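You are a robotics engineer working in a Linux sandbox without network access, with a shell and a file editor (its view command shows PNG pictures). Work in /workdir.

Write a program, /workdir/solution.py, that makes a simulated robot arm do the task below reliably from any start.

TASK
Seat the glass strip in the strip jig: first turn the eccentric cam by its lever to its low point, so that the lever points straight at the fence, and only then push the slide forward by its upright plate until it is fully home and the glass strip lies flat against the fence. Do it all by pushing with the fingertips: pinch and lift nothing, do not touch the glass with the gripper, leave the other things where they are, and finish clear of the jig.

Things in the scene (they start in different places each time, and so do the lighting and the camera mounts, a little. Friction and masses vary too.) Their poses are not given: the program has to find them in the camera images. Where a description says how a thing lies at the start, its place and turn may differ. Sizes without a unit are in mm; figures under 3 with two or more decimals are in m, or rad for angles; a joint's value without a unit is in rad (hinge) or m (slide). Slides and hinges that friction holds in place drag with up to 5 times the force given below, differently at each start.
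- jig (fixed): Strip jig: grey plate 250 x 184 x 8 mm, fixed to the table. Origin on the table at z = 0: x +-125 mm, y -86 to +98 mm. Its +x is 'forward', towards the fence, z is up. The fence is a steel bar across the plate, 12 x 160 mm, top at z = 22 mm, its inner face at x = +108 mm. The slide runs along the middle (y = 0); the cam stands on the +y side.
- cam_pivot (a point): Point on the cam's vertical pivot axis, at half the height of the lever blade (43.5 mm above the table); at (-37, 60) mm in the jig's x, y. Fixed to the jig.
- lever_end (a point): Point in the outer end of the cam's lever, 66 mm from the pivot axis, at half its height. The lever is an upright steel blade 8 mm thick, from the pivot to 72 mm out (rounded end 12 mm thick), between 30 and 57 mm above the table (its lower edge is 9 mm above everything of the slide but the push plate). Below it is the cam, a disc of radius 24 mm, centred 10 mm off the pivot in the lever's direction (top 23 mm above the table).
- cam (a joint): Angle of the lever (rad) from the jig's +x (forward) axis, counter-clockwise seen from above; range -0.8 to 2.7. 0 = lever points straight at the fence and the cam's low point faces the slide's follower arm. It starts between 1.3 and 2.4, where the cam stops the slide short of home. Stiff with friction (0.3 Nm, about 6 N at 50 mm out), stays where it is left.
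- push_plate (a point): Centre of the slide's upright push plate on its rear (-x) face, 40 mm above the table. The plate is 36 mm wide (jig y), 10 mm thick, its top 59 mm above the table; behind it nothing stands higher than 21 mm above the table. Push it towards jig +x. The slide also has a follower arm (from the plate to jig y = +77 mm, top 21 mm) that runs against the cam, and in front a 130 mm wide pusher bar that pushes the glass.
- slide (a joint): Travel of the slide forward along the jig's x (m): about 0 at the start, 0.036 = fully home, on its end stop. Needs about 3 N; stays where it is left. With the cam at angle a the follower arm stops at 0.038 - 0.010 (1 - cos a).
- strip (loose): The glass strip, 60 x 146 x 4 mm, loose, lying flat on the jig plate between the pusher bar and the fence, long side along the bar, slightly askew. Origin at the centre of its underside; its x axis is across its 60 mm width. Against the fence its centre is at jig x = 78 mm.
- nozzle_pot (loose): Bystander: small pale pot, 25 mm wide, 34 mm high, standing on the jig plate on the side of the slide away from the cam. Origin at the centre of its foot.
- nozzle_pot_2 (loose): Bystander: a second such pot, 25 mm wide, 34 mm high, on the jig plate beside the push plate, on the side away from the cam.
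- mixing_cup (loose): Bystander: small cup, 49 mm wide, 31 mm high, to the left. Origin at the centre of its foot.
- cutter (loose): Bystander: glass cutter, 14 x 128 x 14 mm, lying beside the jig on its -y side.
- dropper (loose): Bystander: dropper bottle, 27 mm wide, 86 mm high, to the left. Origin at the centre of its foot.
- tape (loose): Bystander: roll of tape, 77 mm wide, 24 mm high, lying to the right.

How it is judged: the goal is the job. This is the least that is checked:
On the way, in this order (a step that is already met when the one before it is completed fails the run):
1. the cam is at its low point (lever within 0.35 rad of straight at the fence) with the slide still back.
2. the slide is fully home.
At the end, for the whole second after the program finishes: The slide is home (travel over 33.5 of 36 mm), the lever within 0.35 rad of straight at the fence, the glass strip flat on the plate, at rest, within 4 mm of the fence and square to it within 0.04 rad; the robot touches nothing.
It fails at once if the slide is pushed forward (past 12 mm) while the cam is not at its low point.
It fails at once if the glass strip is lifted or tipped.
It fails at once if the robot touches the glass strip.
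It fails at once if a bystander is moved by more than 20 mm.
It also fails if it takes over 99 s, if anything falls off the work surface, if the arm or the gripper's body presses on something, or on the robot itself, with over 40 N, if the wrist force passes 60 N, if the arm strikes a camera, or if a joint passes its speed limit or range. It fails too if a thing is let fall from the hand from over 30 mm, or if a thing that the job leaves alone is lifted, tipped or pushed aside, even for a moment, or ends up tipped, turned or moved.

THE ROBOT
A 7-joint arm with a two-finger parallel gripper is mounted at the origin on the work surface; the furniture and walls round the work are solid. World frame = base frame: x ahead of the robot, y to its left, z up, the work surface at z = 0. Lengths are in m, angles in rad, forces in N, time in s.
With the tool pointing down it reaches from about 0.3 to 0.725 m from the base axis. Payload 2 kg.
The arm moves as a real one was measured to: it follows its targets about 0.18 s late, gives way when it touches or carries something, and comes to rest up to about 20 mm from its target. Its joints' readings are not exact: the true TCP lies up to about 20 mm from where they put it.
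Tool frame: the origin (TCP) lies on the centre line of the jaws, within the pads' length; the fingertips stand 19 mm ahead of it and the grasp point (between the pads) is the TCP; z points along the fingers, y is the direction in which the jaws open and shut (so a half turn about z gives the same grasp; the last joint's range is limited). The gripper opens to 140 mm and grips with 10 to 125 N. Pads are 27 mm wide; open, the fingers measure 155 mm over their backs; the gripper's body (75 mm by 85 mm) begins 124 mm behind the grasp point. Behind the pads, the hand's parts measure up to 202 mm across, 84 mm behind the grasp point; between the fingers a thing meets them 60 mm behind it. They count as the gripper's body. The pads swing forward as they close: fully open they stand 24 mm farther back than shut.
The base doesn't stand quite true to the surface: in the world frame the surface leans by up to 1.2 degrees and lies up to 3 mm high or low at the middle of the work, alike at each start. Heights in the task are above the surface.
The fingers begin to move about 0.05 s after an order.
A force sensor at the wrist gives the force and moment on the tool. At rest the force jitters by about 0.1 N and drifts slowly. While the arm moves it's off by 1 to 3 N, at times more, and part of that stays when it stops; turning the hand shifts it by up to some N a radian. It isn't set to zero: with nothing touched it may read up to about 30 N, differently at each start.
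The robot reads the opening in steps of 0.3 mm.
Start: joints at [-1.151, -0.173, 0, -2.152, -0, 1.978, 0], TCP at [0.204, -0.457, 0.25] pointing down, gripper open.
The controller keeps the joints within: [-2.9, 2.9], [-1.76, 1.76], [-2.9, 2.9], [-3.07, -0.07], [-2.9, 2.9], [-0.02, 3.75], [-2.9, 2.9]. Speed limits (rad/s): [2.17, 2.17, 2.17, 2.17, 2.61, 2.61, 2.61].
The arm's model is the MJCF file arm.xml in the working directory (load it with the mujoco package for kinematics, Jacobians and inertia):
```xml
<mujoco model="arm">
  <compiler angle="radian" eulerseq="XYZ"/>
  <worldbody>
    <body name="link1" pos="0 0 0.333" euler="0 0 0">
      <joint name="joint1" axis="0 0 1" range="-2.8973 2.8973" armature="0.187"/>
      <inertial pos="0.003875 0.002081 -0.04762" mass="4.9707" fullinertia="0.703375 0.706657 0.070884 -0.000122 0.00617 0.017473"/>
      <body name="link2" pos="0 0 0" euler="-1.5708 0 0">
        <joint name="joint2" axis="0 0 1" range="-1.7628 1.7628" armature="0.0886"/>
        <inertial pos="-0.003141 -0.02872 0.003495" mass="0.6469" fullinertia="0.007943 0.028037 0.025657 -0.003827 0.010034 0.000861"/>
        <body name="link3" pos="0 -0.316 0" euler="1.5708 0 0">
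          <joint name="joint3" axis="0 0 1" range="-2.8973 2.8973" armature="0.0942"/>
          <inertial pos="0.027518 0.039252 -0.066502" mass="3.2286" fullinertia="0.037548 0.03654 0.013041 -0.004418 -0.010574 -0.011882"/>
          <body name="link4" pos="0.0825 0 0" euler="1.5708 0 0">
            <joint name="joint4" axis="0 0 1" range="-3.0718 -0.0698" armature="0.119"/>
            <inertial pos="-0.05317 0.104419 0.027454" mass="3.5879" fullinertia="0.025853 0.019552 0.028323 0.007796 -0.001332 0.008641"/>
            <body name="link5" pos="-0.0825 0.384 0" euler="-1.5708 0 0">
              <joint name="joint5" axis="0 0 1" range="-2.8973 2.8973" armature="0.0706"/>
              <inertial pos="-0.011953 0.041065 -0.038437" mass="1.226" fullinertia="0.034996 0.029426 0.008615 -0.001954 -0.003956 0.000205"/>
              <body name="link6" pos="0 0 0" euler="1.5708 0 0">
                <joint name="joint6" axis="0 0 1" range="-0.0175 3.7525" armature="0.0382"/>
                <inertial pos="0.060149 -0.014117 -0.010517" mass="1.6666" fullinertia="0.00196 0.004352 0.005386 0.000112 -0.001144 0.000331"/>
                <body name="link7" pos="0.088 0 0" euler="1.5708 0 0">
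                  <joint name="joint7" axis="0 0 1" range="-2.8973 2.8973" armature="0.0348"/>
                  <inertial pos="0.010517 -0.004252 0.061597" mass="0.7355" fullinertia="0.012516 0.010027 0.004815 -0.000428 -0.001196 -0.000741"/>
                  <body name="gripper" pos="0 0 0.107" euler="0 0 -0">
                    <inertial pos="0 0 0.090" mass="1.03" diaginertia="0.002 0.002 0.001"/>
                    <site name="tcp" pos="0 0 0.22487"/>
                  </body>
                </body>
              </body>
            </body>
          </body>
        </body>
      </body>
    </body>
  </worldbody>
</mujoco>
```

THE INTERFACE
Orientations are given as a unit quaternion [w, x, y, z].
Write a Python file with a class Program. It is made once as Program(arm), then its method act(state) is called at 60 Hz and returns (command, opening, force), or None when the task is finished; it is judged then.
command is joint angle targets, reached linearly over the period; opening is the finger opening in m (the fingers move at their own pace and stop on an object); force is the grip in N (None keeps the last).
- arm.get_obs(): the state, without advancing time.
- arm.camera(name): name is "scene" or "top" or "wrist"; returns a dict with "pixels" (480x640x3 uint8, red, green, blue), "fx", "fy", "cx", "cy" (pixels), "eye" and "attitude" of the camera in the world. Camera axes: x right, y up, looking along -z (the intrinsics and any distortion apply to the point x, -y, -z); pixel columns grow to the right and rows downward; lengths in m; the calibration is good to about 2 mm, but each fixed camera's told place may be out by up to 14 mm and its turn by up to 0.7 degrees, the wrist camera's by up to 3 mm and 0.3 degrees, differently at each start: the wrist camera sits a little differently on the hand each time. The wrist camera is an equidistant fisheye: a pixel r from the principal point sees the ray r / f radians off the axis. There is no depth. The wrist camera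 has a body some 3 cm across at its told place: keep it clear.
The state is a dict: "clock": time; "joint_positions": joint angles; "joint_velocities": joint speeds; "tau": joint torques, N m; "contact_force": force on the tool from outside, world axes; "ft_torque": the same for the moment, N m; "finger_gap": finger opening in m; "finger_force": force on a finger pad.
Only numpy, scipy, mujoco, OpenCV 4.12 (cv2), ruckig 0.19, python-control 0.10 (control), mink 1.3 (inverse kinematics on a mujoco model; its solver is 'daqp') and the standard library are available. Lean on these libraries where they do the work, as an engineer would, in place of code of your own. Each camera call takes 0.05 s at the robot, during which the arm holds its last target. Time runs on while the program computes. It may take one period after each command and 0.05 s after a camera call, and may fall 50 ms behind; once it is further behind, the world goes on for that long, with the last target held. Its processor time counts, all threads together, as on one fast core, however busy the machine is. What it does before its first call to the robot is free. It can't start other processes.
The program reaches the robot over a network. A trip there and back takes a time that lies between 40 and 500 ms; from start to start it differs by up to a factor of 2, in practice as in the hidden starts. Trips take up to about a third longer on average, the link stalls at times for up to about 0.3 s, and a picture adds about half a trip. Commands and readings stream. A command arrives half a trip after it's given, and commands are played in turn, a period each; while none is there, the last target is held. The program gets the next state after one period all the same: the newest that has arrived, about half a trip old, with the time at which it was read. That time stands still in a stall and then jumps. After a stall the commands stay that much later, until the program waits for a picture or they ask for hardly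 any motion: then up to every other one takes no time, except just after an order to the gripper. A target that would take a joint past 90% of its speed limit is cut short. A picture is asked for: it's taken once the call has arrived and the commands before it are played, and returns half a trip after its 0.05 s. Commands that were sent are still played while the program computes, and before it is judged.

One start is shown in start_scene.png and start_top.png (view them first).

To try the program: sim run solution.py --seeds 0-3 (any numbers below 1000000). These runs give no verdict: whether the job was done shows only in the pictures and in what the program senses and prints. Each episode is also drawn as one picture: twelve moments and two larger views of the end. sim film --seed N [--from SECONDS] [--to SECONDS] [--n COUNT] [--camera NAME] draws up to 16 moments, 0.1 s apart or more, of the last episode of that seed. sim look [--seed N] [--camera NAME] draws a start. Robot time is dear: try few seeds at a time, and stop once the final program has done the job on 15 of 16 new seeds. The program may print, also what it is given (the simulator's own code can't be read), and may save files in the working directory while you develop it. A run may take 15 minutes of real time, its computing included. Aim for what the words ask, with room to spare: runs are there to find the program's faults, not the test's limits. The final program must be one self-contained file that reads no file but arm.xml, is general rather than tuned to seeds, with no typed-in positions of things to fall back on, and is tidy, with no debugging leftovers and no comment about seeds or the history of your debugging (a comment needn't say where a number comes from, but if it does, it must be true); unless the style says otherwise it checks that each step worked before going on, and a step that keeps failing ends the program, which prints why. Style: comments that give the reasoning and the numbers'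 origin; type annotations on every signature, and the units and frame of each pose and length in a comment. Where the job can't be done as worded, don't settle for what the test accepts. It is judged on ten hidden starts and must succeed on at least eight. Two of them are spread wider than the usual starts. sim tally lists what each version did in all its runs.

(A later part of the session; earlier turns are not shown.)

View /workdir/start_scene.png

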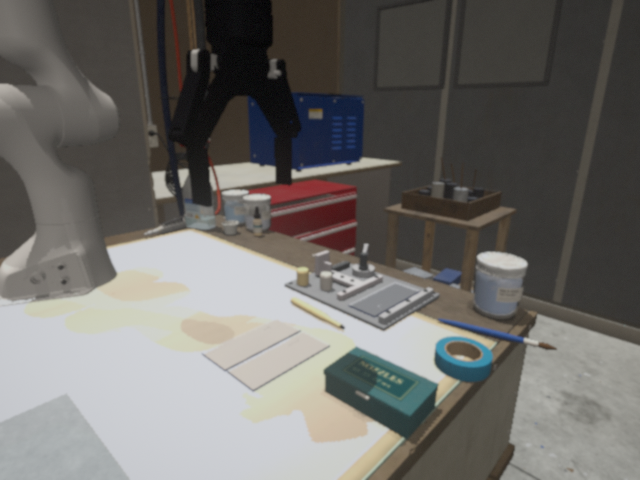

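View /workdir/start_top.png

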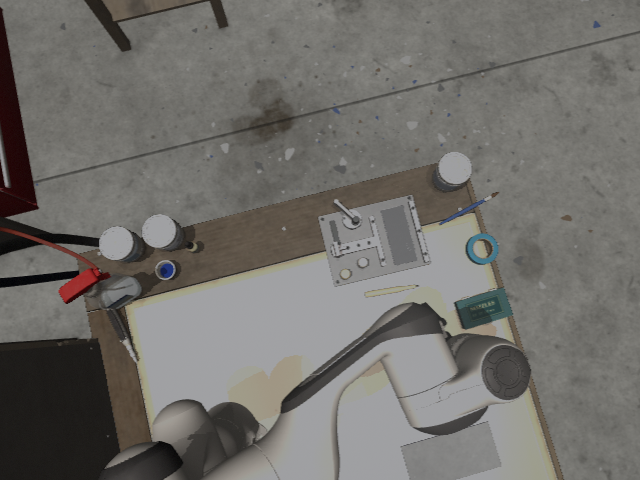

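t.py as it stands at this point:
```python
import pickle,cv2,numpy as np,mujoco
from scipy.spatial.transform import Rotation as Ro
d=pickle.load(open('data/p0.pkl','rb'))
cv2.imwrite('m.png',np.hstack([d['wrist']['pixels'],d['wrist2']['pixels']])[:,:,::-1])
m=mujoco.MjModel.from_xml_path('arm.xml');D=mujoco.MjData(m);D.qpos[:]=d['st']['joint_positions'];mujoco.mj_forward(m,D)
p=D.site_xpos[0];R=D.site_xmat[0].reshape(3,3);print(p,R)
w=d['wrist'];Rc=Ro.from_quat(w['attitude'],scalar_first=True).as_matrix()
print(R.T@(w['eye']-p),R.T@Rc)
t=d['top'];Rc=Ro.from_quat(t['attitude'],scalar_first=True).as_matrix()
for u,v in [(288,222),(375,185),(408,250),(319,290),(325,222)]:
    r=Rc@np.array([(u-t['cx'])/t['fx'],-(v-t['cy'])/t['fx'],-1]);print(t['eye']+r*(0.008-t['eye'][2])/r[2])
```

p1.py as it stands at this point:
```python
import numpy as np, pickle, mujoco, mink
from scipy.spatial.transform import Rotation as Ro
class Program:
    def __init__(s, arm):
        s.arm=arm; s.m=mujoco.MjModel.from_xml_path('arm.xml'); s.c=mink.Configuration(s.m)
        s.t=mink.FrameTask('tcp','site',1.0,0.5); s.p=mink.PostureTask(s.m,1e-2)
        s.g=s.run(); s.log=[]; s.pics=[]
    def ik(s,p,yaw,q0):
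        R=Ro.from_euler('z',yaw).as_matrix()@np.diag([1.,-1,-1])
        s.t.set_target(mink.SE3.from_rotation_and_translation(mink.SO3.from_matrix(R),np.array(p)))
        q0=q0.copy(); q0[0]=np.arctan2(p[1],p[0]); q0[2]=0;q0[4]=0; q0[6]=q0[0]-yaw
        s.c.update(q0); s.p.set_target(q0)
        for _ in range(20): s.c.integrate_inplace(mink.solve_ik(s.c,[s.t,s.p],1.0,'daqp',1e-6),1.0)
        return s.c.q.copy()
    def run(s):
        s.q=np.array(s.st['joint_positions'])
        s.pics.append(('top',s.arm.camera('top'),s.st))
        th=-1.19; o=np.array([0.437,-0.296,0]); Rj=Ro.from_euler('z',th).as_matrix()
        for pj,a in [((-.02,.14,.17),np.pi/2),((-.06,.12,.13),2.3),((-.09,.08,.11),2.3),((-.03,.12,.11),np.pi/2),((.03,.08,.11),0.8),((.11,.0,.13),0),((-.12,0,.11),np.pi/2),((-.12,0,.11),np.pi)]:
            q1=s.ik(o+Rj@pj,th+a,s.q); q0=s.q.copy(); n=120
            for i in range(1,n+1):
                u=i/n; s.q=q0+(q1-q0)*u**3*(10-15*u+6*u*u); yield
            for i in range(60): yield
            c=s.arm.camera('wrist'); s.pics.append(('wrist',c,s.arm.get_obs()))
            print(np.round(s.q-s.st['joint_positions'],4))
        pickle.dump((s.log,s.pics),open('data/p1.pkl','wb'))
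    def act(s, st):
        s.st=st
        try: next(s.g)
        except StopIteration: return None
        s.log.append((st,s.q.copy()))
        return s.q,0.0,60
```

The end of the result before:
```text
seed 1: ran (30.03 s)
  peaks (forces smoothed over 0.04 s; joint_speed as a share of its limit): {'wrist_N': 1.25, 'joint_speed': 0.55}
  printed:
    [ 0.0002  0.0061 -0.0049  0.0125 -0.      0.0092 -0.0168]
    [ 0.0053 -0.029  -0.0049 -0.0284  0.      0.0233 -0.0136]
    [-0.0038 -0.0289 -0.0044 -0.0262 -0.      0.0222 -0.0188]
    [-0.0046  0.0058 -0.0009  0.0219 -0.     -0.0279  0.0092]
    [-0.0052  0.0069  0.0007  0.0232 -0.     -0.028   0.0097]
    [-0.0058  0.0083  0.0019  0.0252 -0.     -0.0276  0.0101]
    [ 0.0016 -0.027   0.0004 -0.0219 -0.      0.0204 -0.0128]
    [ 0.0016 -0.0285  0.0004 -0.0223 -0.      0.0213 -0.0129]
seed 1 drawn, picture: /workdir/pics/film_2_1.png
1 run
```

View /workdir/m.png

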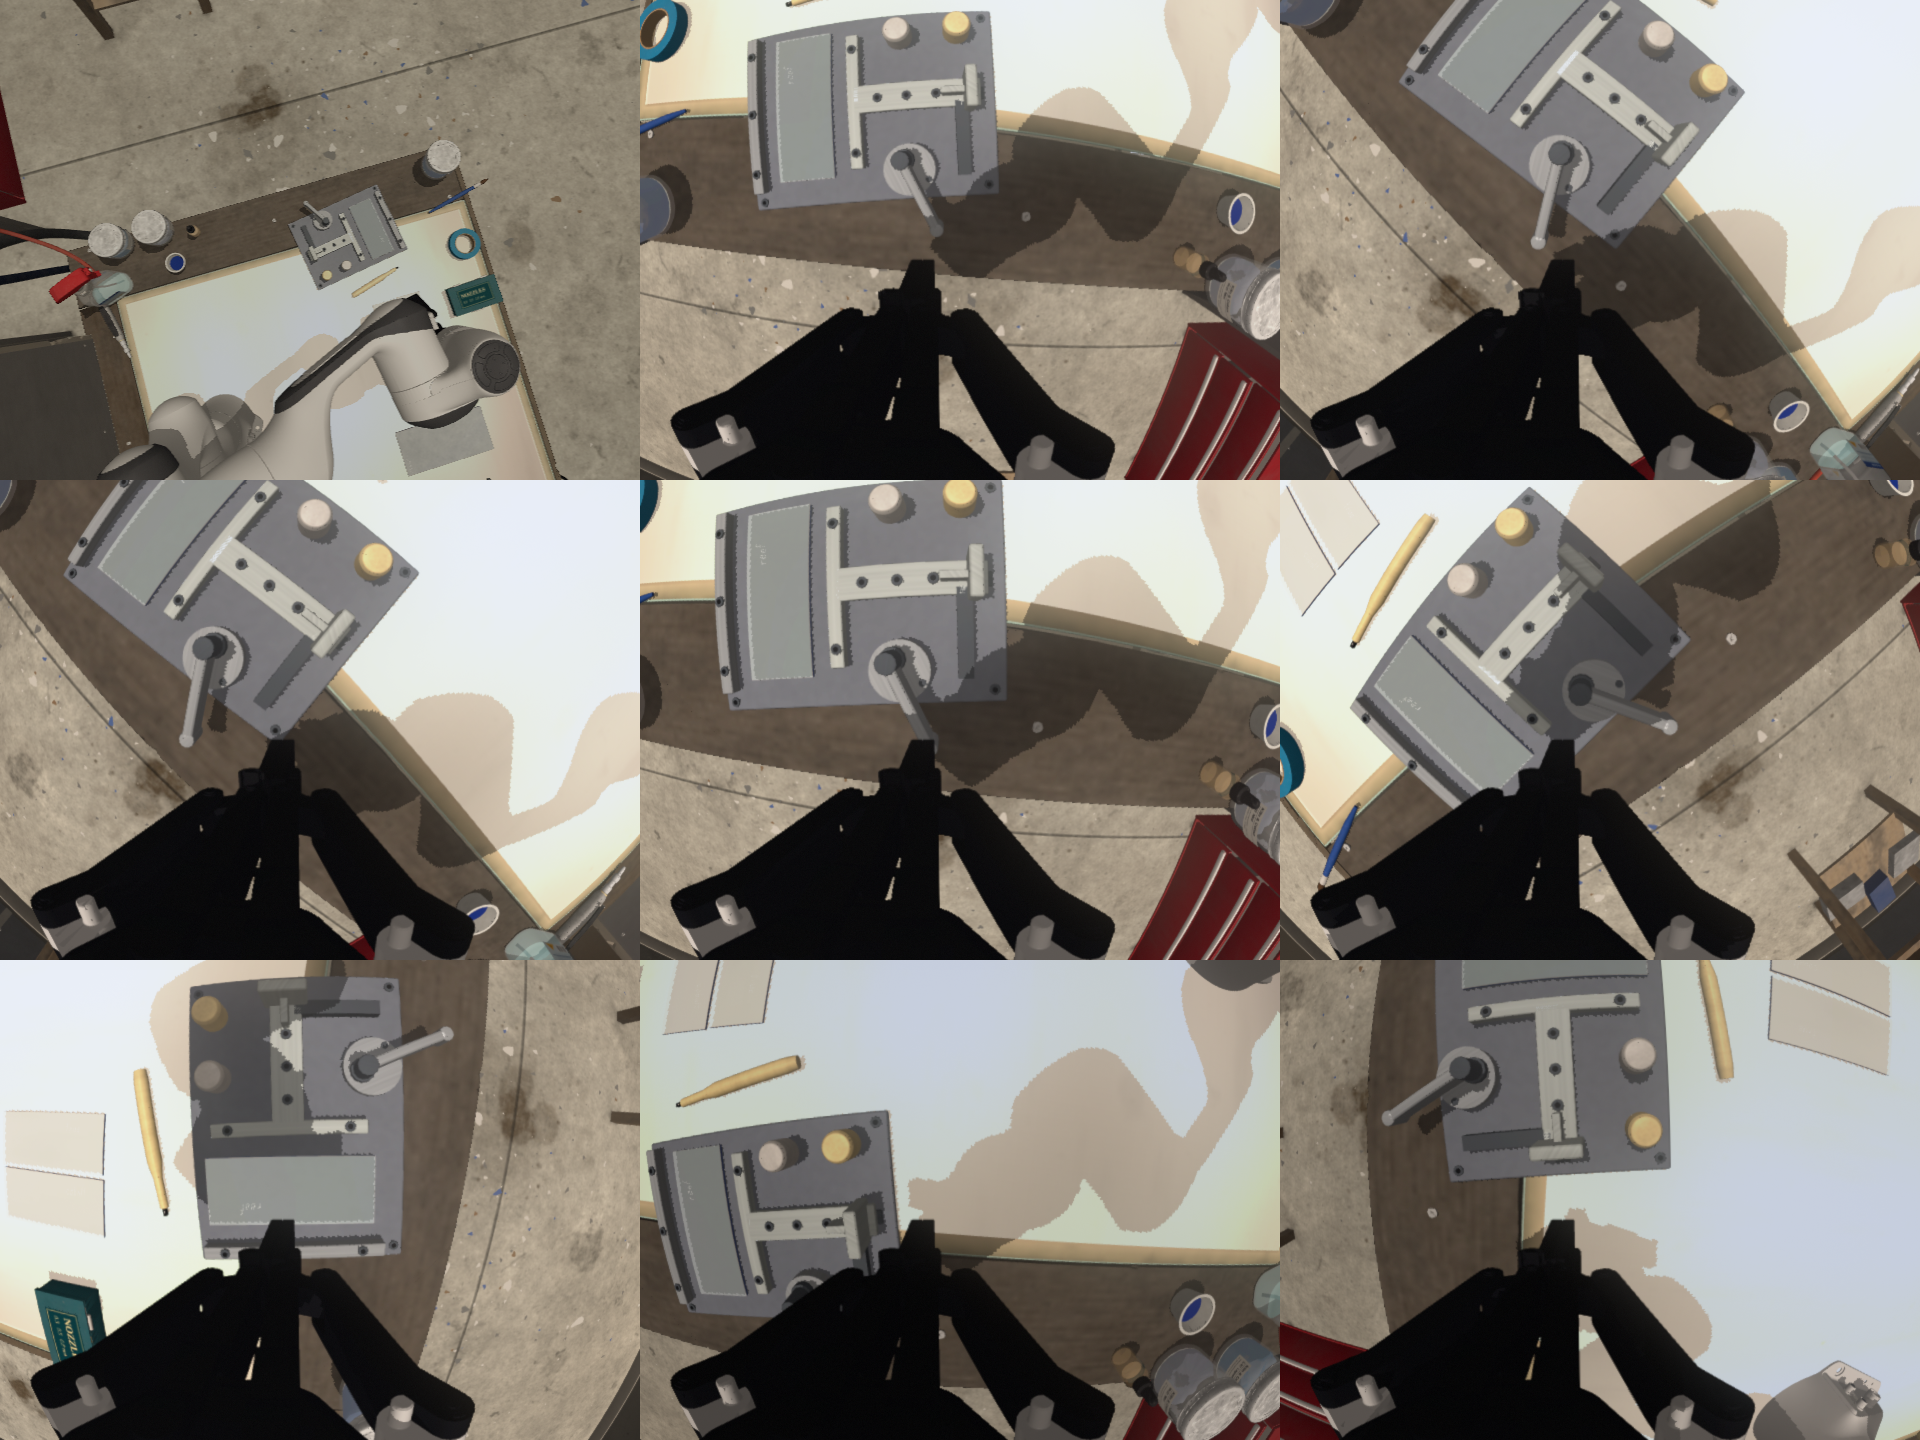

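```bash
cd /workdir; cat > t.py <<'E'
import pickle,cv2,numpy as np,mujoco
from scipy.spatial.transform import Rotation as Ro
from scipy.optimize import least_squares
l,p=pickle.load(open('data/p1.pkl','rb'))
m=mujoco.MjModel.from_xml_path('arm.xml');D=mujoco.MjData(m)
for n,w,st in p[1:]:
    D.qpos[:]=st['joint_positions'];mujoco.mj_forward(m,D)
    P=D.site_xpos[0];R=D.site_xmat[0].reshape(3,3)
    Rc=Ro.from_quat(w['attitude'],scalar_first=True).as_matrix()
    print(np.round(R.T@(w['eye']-P),5),np.round(Ro.from_matrix(R.T@Rc).as_rotvec(),4), st['contact_force'].round(2), w.keys())
a=p[4][1]['pixels'][0:300,50:400,::-1];b=p[8][1]['pixels'][0:300,80:430,::-1]
cv2.imwrite('z.png',cv2.resize(np.hstack([a,b]),None,fx=2.8,fy=2.8,interpolation=cv2.INTER_CUBIC))
import matplotlib; matplotlib.use('Agg'); import matplotlib.pyplot as plt
t=np.array([s['clock'] for s,q in l]);q=np.array([s['joint_positions'] for s,q in l]);c=np.array([q for s,q in l]);tau=np.array([s['tau'] for s,q in l])
g=[]
for x in q: D.qpos[:]=x;mujoco.mj_forward(m,D);g.append(D.qfrc_bias.copy())
f,ax=plt.subplots(7,2,figsize=(18,14))
for j in range(7): ax[j,0].plot(t,c[:,j]-q[:,j]);ax[j,0].grid();ax[j,1].plot(t,tau[:,j]-np.array(g)[:,j])
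plt.savefig('m.png')
E
python t.py
```

View /workdir/z.png

```text
[-0.08041 -0.02157 -0.20557] [ 2.0943 -2.093  -0.2532] [ 1.21 -4.06 -2.66] dict_keys(['pixels', 'fx', 'fy', 'cx', 'cy', 'eye', 'attitude'])
[-0.08041 -0.02158 -0.20557] [ 2.0943 -2.093  -0.2532] [ 0.43 -4.17 -2.8 ] dict_keys(['pixels', 'fx', 'fy', 'cx', 'cy', 'eye', 'attitude'])
[-0.0804  -0.02157 -0.20557] [ 2.0943 -2.0931 -0.2532] [ 0.53 -4.16 -2.37] dict_keys(['pixels', 'fx', 'fy', 'cx', 'cy', 'eye', 'attitude'])
[-0.08041 -0.02157 -0.20557] [ 2.0943 -2.093  -0.2532] [ 1.14 -4.32 -2.63] dict_keys(['pixels', 'fx', 'fy', 'cx', 'cy', 'eye', 'attitude'])
[-0.0804  -0.02157 -0.20557] [ 2.0943 -2.093  -0.2532] [ 1.34 -5.18 -2.55] dict_keys(['pixels', 'fx', 'fy', 'cx', 'cy', 'eye', 'attitude'])
[-0.0804  -0.02158 -0.20558] [ 2.0942 -2.093  -0.2533] [ 0.97 -5.99 -2.54] dict_keys(['pixels', 'fx', 'fy', 'cx', 'cy', 'eye', 'attitude'])
[-0.08041 -0.02156 -0.20558] [ 2.0943 -2.093  -0.2532] [ 1.3  -4.49 -2.69] dict_keys(['pixels', 'fx', 'fy', 'cx', 'cy', 'eye', 'attitude'])
[-0.08041 -0.02157 -0.20558] [ 2.0943 -2.093  -0.2532] [ 0.08 -4.36 -2.43] dict_keys(['pixels', 'fx', 'fy', 'cx', 'cy', 'eye', 'attitude'])
```

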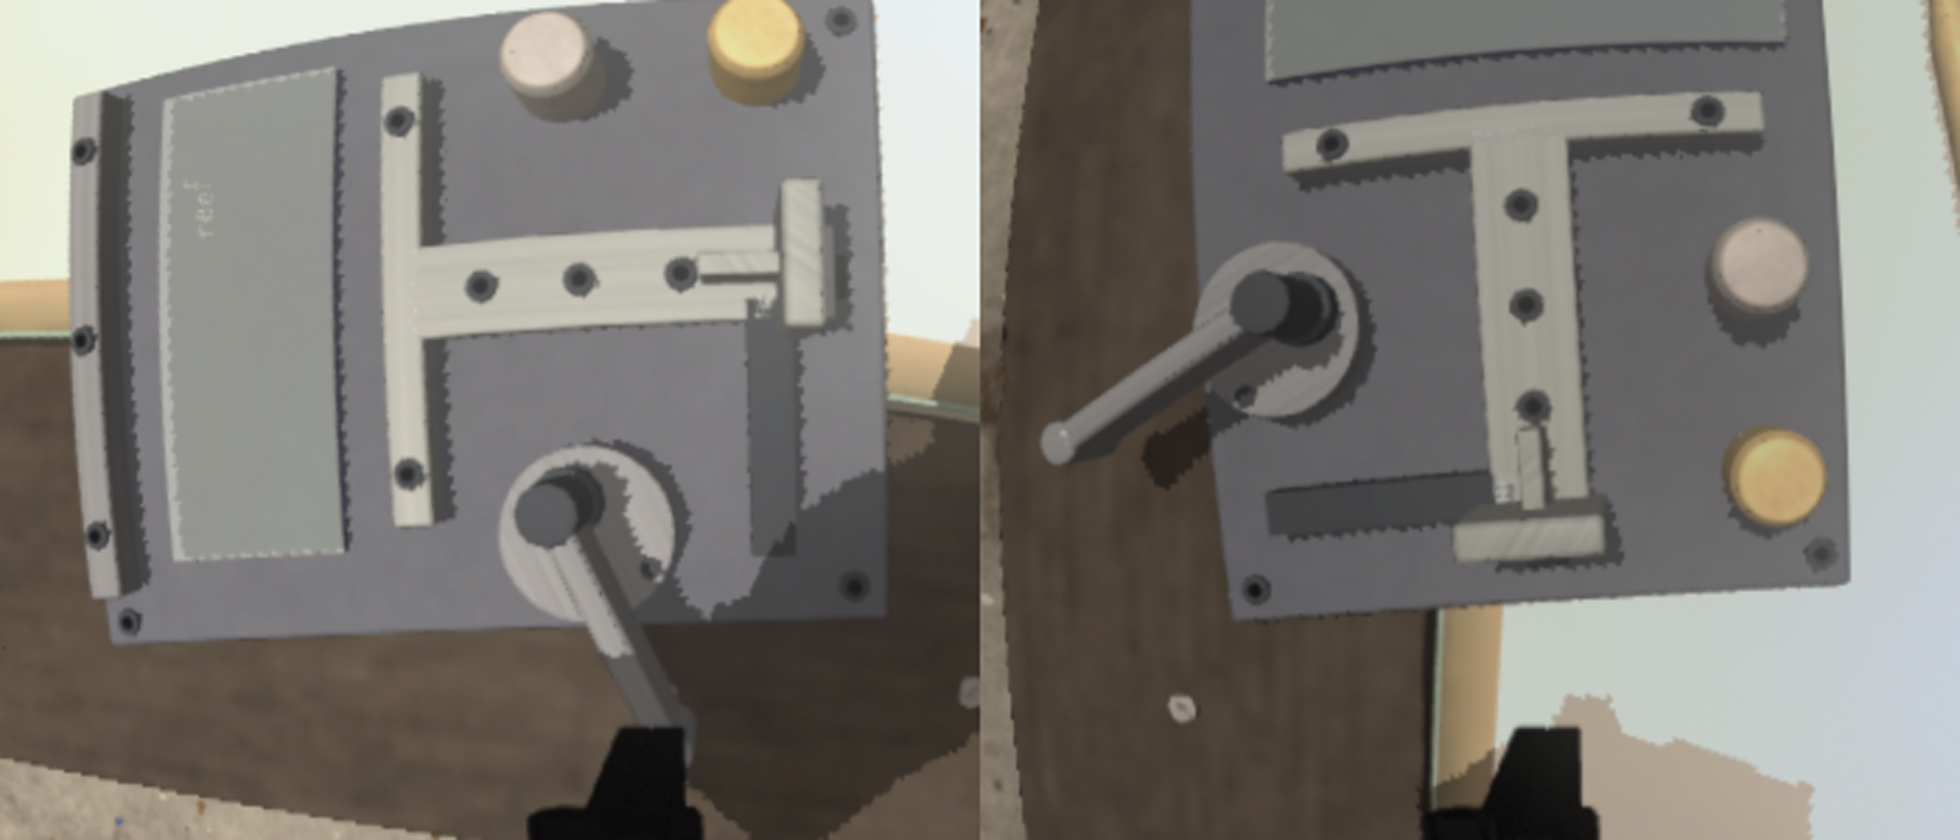

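```bash
cd /workdir; cat > survey.py <<'E'
import pickle,cv2,numpy as np
from scipy.spatial.transform import Rotation as Ro
from scipy.optimize import least_squares
np.set_printoptions(suppress=True,precision=2,linewidth=150)
l,p=pickle.load(open('data/p1.pkl','rb'))
V=[x[1] for x in p[1:]]
def proj(c,pose,X):
    Y=Ro.from_rotvec(pose[:3]).apply(X)+pose[3:]; x,y,z=Y[:,0],-Y[:,1],-Y[:,2]
    r=np.hypot(x,y); k=np.arctan2(r,z)/r
    return np.c_[c['cx']+c['fx']*k*x,c['cy']+c['fy']*k*y]
# names
N=['c--','c-+','c++','f-','f0','f+','b-','b+','s1','s2','s3']
X0=np.array([[-116,-77,9],[-116,89,9],[116,89,9],[114,-60,23],[114,0,23],[114,60,23],[15,-50,21],[15,50,21],[-8,0,21],[-35,0,21],[-62,0,21]])/1e3
off=[(640,0),(1280,0),(0,480),(640,480),(1280,480),(0,960),(640,960),(1280,960)]
M=[{'c--':(983,19),'c-+':(989,184),'c++':(765,202),'f-':(753,58),'f0':(752,115),'f+':(757,174),'b-':(851,49),'b+':(856,152),'s1':(877,97),'s2':(906,95),'s3':(935,93)},
{'c--':(1733,91),'c-+':(1615,238),'c++':(1409,79),'f+':(1415,52),'b-':(1605,16),'b+':(1525,108),'s1':(1588,77),'s2':(1614,98),'s3':(1641,119)},
{'c--':(405,572),'c-+':(275,730),'c++':(72,573),'f+':(80,543),'f0':(119,491),'b-':(261,496),'b+':(178,600),'s1':(241,564),'s2':(269,585),'s3':(298,607)},
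{'c--':(990,487),'c-+':(995,689),'c++':(736,702),'f-':(720,533),'f0':(719,601),'f+':(724,671),'b-':(832,523),'b+':(836,649),'s1':(861,582),'s2':(896,579),'s3':(933,577)},
{'c--':(1528,499),'c-+':(1675,638),'f-':(1365,718),'b-':(1441,632),'b+':(1532,718),'s1':(1504,653),'s2':(1528,627),'s3':(1553,601)},
{'c--':(198,987),'c-+':(389,986),'c++':(392,1245),'f-':(225,1253),'f+':(363,1250),'b-':(227,1130),'b+':(350,1126),'s1':(287,1099),'s2':(286,1066),'s3':(285,1033)},
{'c--':(878,1121),'f-':(652,1170),'f0':(659,1232),'f+':(679,1292),'b-':(737,1170),'b+':(757,1279),'s1':(769,1226),'s2':(797,1224),'s3':(826,1222)},
{'c--':(1660,1157),'c-+':(1458,1170),'b-':(1620,999),'b+':(1485,1011),'s1':(1553,1033),'s2':(1555,1069),'s3':(1557,1105)}]
obs=[]
for i,m in enumerate(M):
    g=cv2.cvtColor(V[i]['pixels'],cv2.COLOR_RGB2GRAY).astype(np.float32); g=np.log(g+5)
    d=cv2.GaussianBlur(g,(0,0),1.5)
    for n,(u,v) in m.items():
        u-=off[i][0];v-=off[i][1]; w=d[v-3:v+4,u-3:u+4]; a,b=np.unravel_index(w.argmin(),w.shape); v+=a-3;u+=b-3
        du=.5*(d[v,u-1]-d[v,u+1])/(d[v,u-1]+d[v,u+1]-2*d[v,u]);dv=.5*(d[v-1,u]-d[v+1,u])/(d[v-1,u]+d[v+1,u]-2*d[v,u])
        obs.append((i,N.index(n),u+du,v+dv))
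th=-1.19;Rj=Ro.from_euler('z',th);o=np.array([.437,-.296,0])
P0=[]
for c in V:
    Rc=Ro.from_quat(c['attitude'],scalar_first=True); P0.append(np.r_[(Rc.inv()*Rj).as_rotvec(),Rc.inv().apply(o-c['eye'])])
# plate outline points: (view, pixel, jig corner)
C=[(3,(50+886/2.8-.3,614/2.8-.3),(-125,98,8)),(3,(50+111/2.8-.3,643/2.8-.3),(125,98,8)),(7,(80+(1235-980)/2.8-.3,620/2.8-.3),(-125,98,8)),(7,(80+(1850-980)/2.8-.3,582/2.8-.3),(-125,-86,8)),
(2,(419,93),(-125,-86,8)),(2,(64,94),(125,98,8)),(1,(464,91),(-125,-86,8)),(1,(119,81),(125,98,8)),(4,(409,159),(-125,98,8)),(4,(249,7),(-125,-86,8)),(4,(70,228),(125,-86,8)),(0,(350,11),(-125,-86,8)),(6,(248,150),(-125,-86,8)),(6,(12,184),(125,-86,8)),
(3,(50+548/2.8-.3,514/2.8-.3),None),(7,(80+280/2.8-.3,300/2.8-.3),None),(5,(367,107),None),(2,(204,168),None),(4,(299,212),None)]
def res(x):
    P=x[:48].reshape(8,6);X=x[48:48+33].reshape(-1,3);r=[]
    for i,k,u,v in obs: r+=list(proj(V[i],P[i],X[k:k+1])[0]-(u,v))
    for i,uv,Xc in C: r+=list(.5*(proj(V[i],P[i],np.array([Xc])/1e3 if Xc else np.array([[-.037,.06,x[-1]]]))[0]-uv))
    return np.array(r)
s=least_squares(res,np.r_[np.ravel(P0),X0.ravel(),.06],loss='soft_l1',f_scale=.5,x_scale='jac')
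print(np.std(s.fun),np.abs(s.fun).max(),s.fun[-2*len(C):]*2, s.x[-1])
for n,x in zip(N,s.x[48:81].reshape(-1,3)): print(n,x*1e3)
P=s.x[:48].reshape(8,6); pickle.dump(P,open('data/P.pkl','wb'))
for c,q in zip(V,P):
    Rc=Ro.from_quat(c['attitude'],scalar_first=True); print((c['eye']+Rc.apply(q[3:]))*1e3,(Rc*Ro.from_rotvec(q[:3])).as_euler('xyz',degrees=True))
# orthophotos
out=[]
for i,z in ((3,.021),(0,.012),(7,.059),(5,.057)):
    xs,ys=np.meshgrid(np.arange(-140,140,1/3),np.arange(140,-100,-1/3)); uv=proj(V[i],P[i],np.c_[xs.ravel(),ys.ravel(),np.full(xs.size,z*1e3)]/1e3).astype(np.float32).reshape(*xs.shape,2)
    im=cv2.remap(V[i]['pixels'][:,:,::-1],uv,None,cv2.INTER_CUBIC)
    for x in range(-140,140,20): cv2.line(im,((x+140)*3,0),((x+140)*3,720),(0,120,0),1); cv2.putText(im,str(x),((x+140)*3,12),0,.4,(0,0,255))
    for y in range(-100,140,20): cv2.line(im,(0,(140-y)*3),(840,(140-y)*3),(0,120,0),1); cv2.putText(im,str(y),(0,(140-y)*3),0,.4,(0,0,255))
    out.append(im)
cv2.imwrite('z.png',np.vstack([np.hstack(out[:2]),np.hstack(out[2:])]))
E
python survey.py
```

View /workdir/z.png

View /workdir/m.png

```text
5.262742725170129 58.458394423320755 [-0.62  0.34  0.58 -0.22  0.02 -0.07 -0.28  0.4  -0.11 -0.4  -0.2   0.71  0.31  0.62 -1.15  0.2  -0.02  0.13 -0.37 -0.09  0.53 -4.49 -0.83  0.09
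 -0.9  -0.42 -0.53 -1.26 -0.11 -0.16  1.38  0.53  0.63 -1.74 -0.32 -1.    0.87  0.68] 0.05868289859005956
c-- [-115.2   -76.78   13.28]
c-+ [-115.6    88.42   12.59]
c++ [114.82  90.73  12.41]
f- [114.2  -59.58  24.95]
f0 [113.64   0.68  26.02]
f+ [115.34  60.76  24.66]
b- [  8.2  -49.74  25.17]
b+ [ 7.87 50.41 26.08]
s1 [-14.99   0.29  25.69]
s2 [-42.03   0.25  25.62]
s3 [-69.1    0.09  25.58]
[ 454.66 -330.17    9.51] [ -0.61  -1.87 -66.22]
[ 455.94 -327.16   10.18] [  0.04  -1.75 -66.13]
[ 456.51 -325.62    9.55] [ -0.04  -1.36 -66.05]
[ 455.   -328.25    9.84] [ -0.61  -1.9  -66.07]
[ 451.9  -329.94    8.51] [ -0.8   -2.39 -65.99]
[ 447.18 -330.18    7.41] [ -1.36  -1.6  -66.18]
[ 455.94 -325.77   10.13] [ -0.44  -1.6  -66.04]
[ 455.48 -323.05   10.01] [ -0.36  -1.2  -65.99]
```

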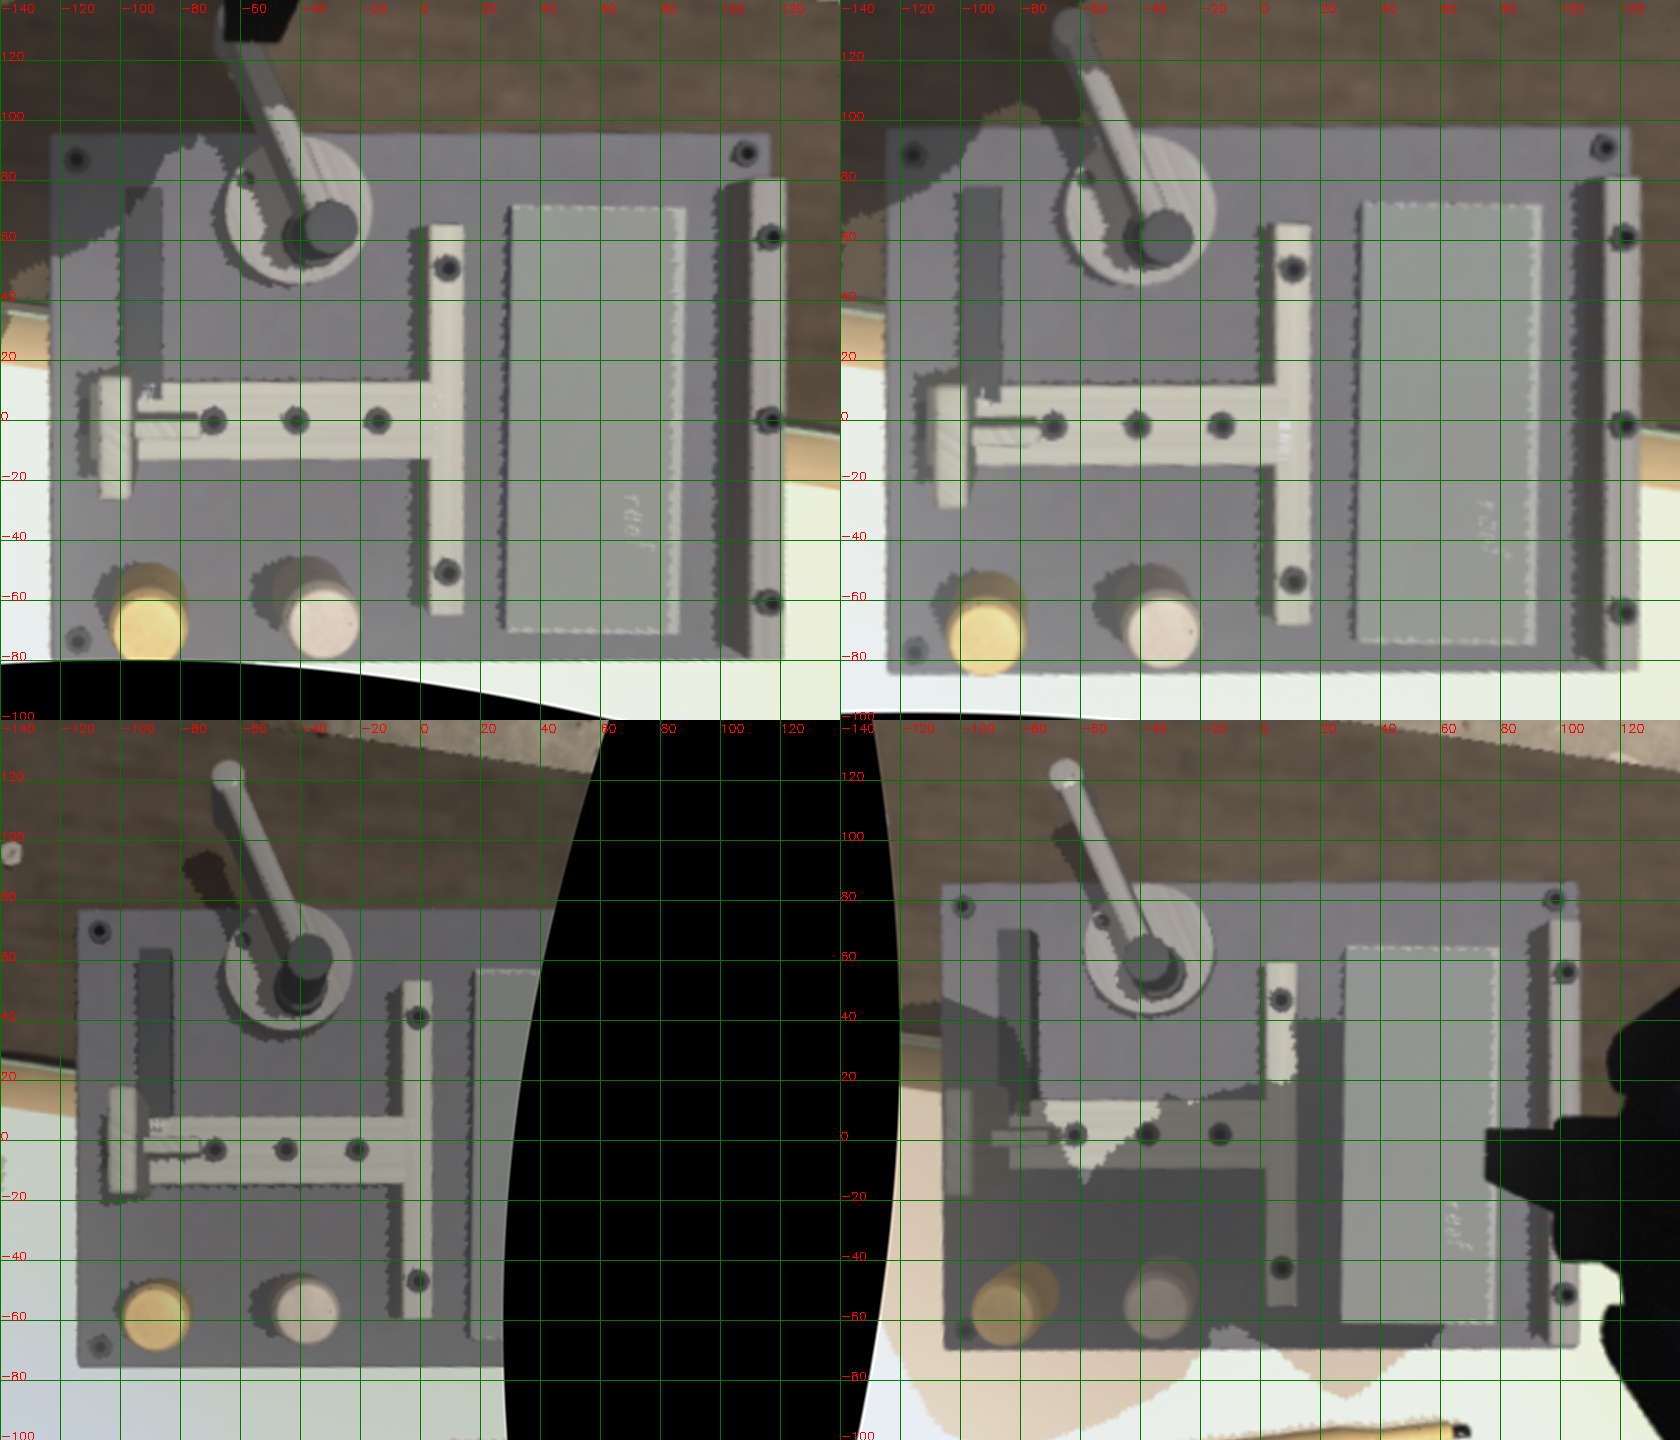

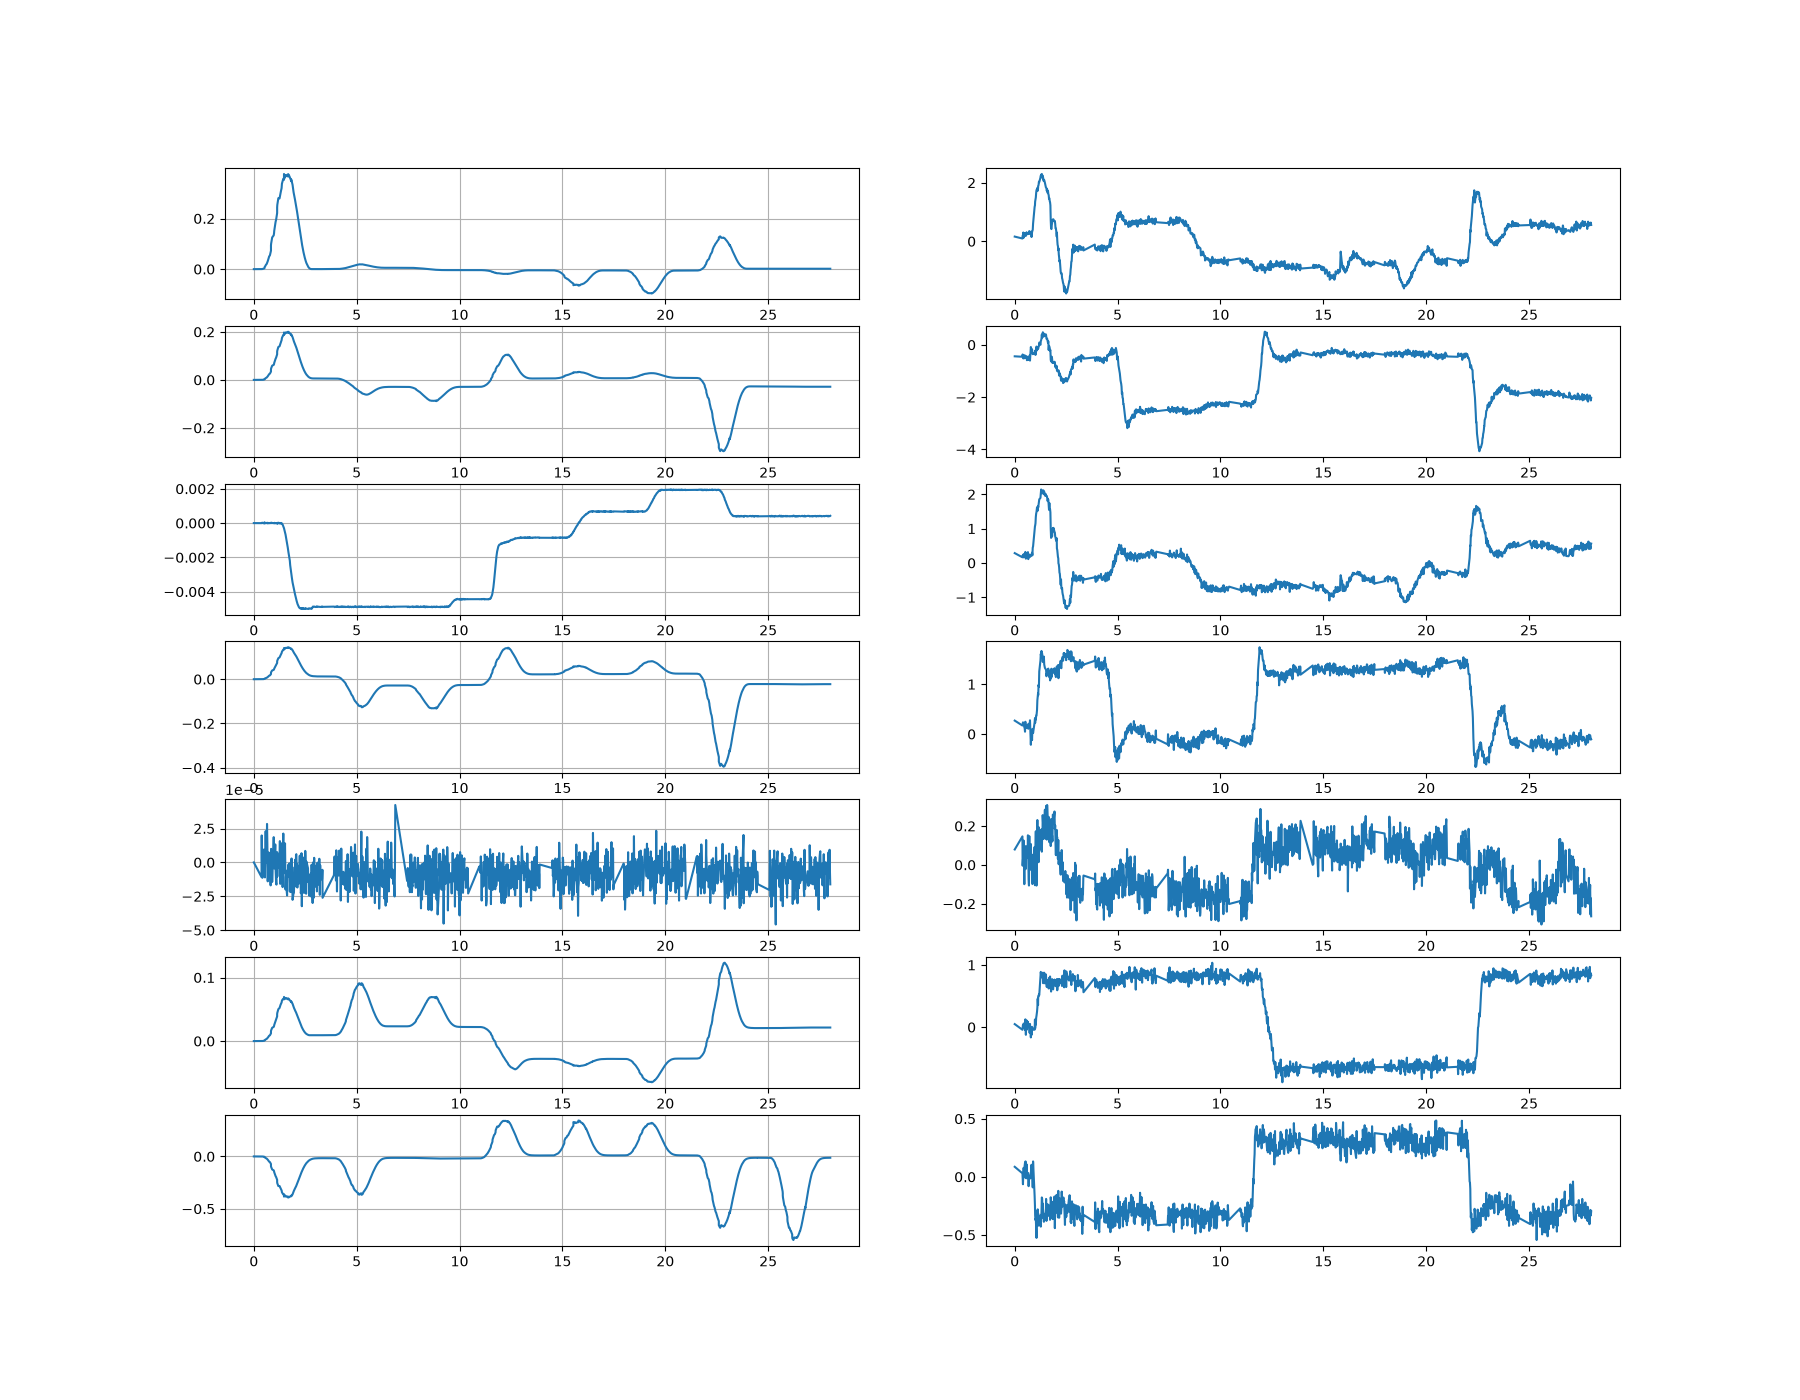

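```bash
cd /workdir; sed -i "s/'f0':(119,491),//" survey.py; cat >> survey.py <<'E'
r=s.fun[:2*len(obs)].reshape(-1,2); print([(obs[i][0],N[obs[i][1]],r[i]) for i in np.where(np.hypot(*r.T)>.8)[0]])
E
python survey.py; cat > t.py <<'E'
import pickle,numpy as np,mujoco
from scipy.optimize import least_squares
np.set_printoptions(suppress=True,precision=3,linewidth=150)
l,p=pickle.load(open('data/p1.pkl','rb'))
m=mujoco.MjModel.from_xml_path('arm.xml');D=mujoco.MjData(m)
E=[];T=[];JJ=[]
for n,w,st in p[1:]:
    L=[(s,q) for s,q in l if st['clock']-.9<s['clock']<st['clock']-.3]
    q=np.mean([s['joint_positions'] for s,_ in L],0);D.qpos[:]=q;mujoco.mj_forward(m,D)
    J=np.zeros((6,7));mujoco.mj_jacSite(m,D,J[:3],J[3:],0)
    E.append(L[-1][1]-q);T.append(np.mean([s['tau'] for s,_ in L],0)-D.qfrc_bias);JJ.append(J);print(E[-1],T[-1],J@E[-1])
def K(x,J):
    Jf=J.copy(); Jf[:3]+=np.cross(J[3:].T,[0,0,x[9]]).T
    return np.diag(x[:7])+Jf.T@np.diag([x[7]]*3+[x[8]]*3)@Jf
x0=np.r_[40,30,50,25,35,25,10,400,15,.22,np.zeros(7)]
f=lambda x:np.r_[np.concatenate([K(x,J)@e+x[10:]-t for e,t,J in zip(E,T,JJ)]),.003*(x[:7]-x0[:7])]
s=least_squares(f,x0);print(s.x,np.std(s.fun))
print(np.linalg.inv(JJ[2]@np.linalg.inv(K(s.x,JJ[2]))@JJ[2].T)[:3,:3],(JJ[2]@np.linalg.inv(K(s.x,JJ[2]))@JJ[2].T)[:,:3]*1e3)
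E
python t.py
```

```text
2.2416713879856087 28.742700497254077 [-0.66  0.42  0.68 -0.24  0.06 -0.17 -0.27  0.39  0.04 -0.53 -0.45  0.52  0.32  0.58 -1.08  0.19 -0.08  0.18 -0.42 -0.11  0.63 -4.5  -0.86  0.1
 -0.95 -0.38 -0.31 -1.14 -0.19 -0.26  1.39  0.59  0.63 -1.66 -0.24 -0.46  0.84  0.73] 0.058219821718968404
c-- [-115.24  -76.81   13.14]
c-+ [-115.67   88.43   12.72]
c++ [115.29  90.9   11.62]
f- [114.25 -59.67  25.09]
f0 [114.14   0.55  26.08]
f+ [115.6   60.77  24.25]
b- [  8.19 -49.84  24.95]
b+ [ 7.94 50.39 25.67]
s1 [-14.99   0.21  25.37]
s2 [-42.05   0.17  25.3 ]
s3 [-69.15   0.01  25.27]
[ 454.67 -330.2     9.3 ] [ -0.59  -1.75 -66.22]
[ 455.94 -327.21   10.13] [ -0.06  -1.77 -66.13]
[ 456.47 -325.78   10.06] [ -0.52  -1.67 -66.07]
[ 455.05 -328.28    9.7 ] [ -0.55  -1.81 -66.07]
[ 451.91 -329.98    8.36] [ -0.88  -2.31 -66.  ]
[ 447.19 -330.15    7.25] [ -1.46  -1.61 -66.17]
[ 456.   -325.62   10.42] [ -0.35  -1.4  -66.02]
[ 455.54 -323.08   10.1 ] [ -0.51  -1.22 -65.98]
[(1, 'f+', array([10.08,  1.23])), (5, 'c--', array([-0.88, 28.74]))]
[ 0.     0.006 -0.005  0.013 -0.     0.009 -0.017] [-0.228 -0.511 -0.455  1.379 -0.129  0.694 -0.329] [ 0.006 -0.006  0.003 -0.006 -0.014  0.013]
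[ 0.005 -0.029 -0.005 -0.028 -0.     0.023 -0.014] [ 0.689 -2.51   0.264 -0.095 -0.116  0.826 -0.324] [-0.001  0.     0.006 -0.009 -0.022  0.014]
[-0.004 -0.029 -0.004 -0.026 -0.     0.022 -0.019] [-0.692 -2.278 -0.749 -0.165 -0.145  0.836 -0.333] [-0.002 -0.004  0.006 -0.009 -0.023  0.011]
[-0.005  0.006 -0.001  0.022 -0.    -0.028  0.009] [-0.862 -0.362 -0.665  1.285  0.141 -0.663  0.321] [-0.    -0.003  0.004  0.004  0.011 -0.015]
[-0.005  0.007  0.001  0.023 -0.    -0.028  0.01 ] [-0.761 -0.366 -0.488  1.306  0.125 -0.65   0.314] [-0.    -0.003  0.003  0.006  0.01  -0.015]
[-0.006  0.008  0.002  0.025 -0.    -0.028  0.01 ] [-0.689 -0.445 -0.301  1.431  0.112 -0.61   0.351] [-0.    -0.003  0.004  0.007  0.008 -0.014]
[ 0.002 -0.027  0.    -0.022 -0.     0.021 -0.013] [ 0.567 -1.85   0.527 -0.169 -0.164  0.8   -0.332] [ 0.001  0.     0.004 -0.011 -0.023  0.015]
[ 0.002 -0.028  0.    -0.022 -0.     0.021 -0.014] [ 0.581 -2.028  0.488 -0.093 -0.15   0.852 -0.327] [ 0.002  0.     0.005 -0.011 -0.025  0.016]
[ 39.956  33.28   50.917  23.486  35.022  27.527  12.261 374.94   11.994   0.22    0.217   0.046   0.231  -0.046   0.008  -0.012   0.028] 0.028218612395840406
[[ 866.153 -134.764  -23.421]
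 [-134.764  554.193    8.504]
 [ -23.421    8.504  656.165]] [[ 3.259 -0.154  0.96 ]
 [-0.154  2.9   -0.361]
 [ 0.96  -0.361  1.961]
 [-1.324  3.541 -1.11 ]
 [-6.613  1.334 -2.945]
 [ 0.26   0.697 -0.001]]
```

```bash
cd /workdir; sed -i "s/'f+':(1415,52),//; s/'c--':(198,987),//; s/,(4,(70,228),(125,-86,8))//" survey.py; python survey.py; mkdir -p looks; for s in $(seq 100 139); do f=$(sim look --seed $s --camera top | sed 's/picture: //'); cp $f looks/top_$s.png; done; python -c "
import cv2,numpy as np
im=[cv2.imread(f'looks/top_{s}.png')[150:330,230:470] for s in range(100,140)]
cv2.imwrite('m.png',np.vstack([np.hstack(im[i:i+8]) for i in range(0,40,8)]))"
```

View /workdir/m.png

```text
0.16298483655472354 0.9299611541977697 [-0.46  0.37  0.63 -0.3   0.14 -0.11 -0.36  0.46  0.01 -0.33 -0.47  0.38  0.36  0.75 -0.34  0.34  0.01  0.06 -0.17 -0.18 -0.74  0.26 -0.77 -0.23
  0.02 -1.47 -0.3  -0.4   1.3   0.46  0.32 -1.86 -0.28 -0.55  0.55  0.83] 0.05989876774867033
c-- [-115.05  -76.97   13.09]
c-+ [-115.47   88.44   13.1 ]
c++ [115.39  91.01  11.58]
f- [114.08 -59.34  26.07]
f0 [113.86   0.83  26.84]
f+ [114.83  60.85  25.21]
b- [  8.15 -49.46  26.29]
b+ [ 7.8  50.52 26.8 ]
s1 [-15.02   0.48  26.65]
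s2 [-42.     0.44  26.56]
s3 [-69.01   0.27  26.47]
[ 454.61 -330.06    9.24] [ -0.37  -1.78 -66.24]
[ 455.82 -327.04    9.37] [  0.17  -1.4  -66.15]
[ 456.29 -325.67    9.79] [ -0.24  -1.74 -66.09]
[ 454.94 -328.14    9.48] [ -0.33  -1.87 -66.09]
[ 451.72 -329.86    7.89] [ -0.72  -2.17 -66.04]
[ 447.12 -330.32    6.92] [ -1.14  -1.57 -66.11]
[ 456.11 -326.08    8.89] [ -0.19  -1.83 -66.1 ]
[ 455.28 -323.04    9.63] [ -0.19  -1.21 -66.05]
[]
```

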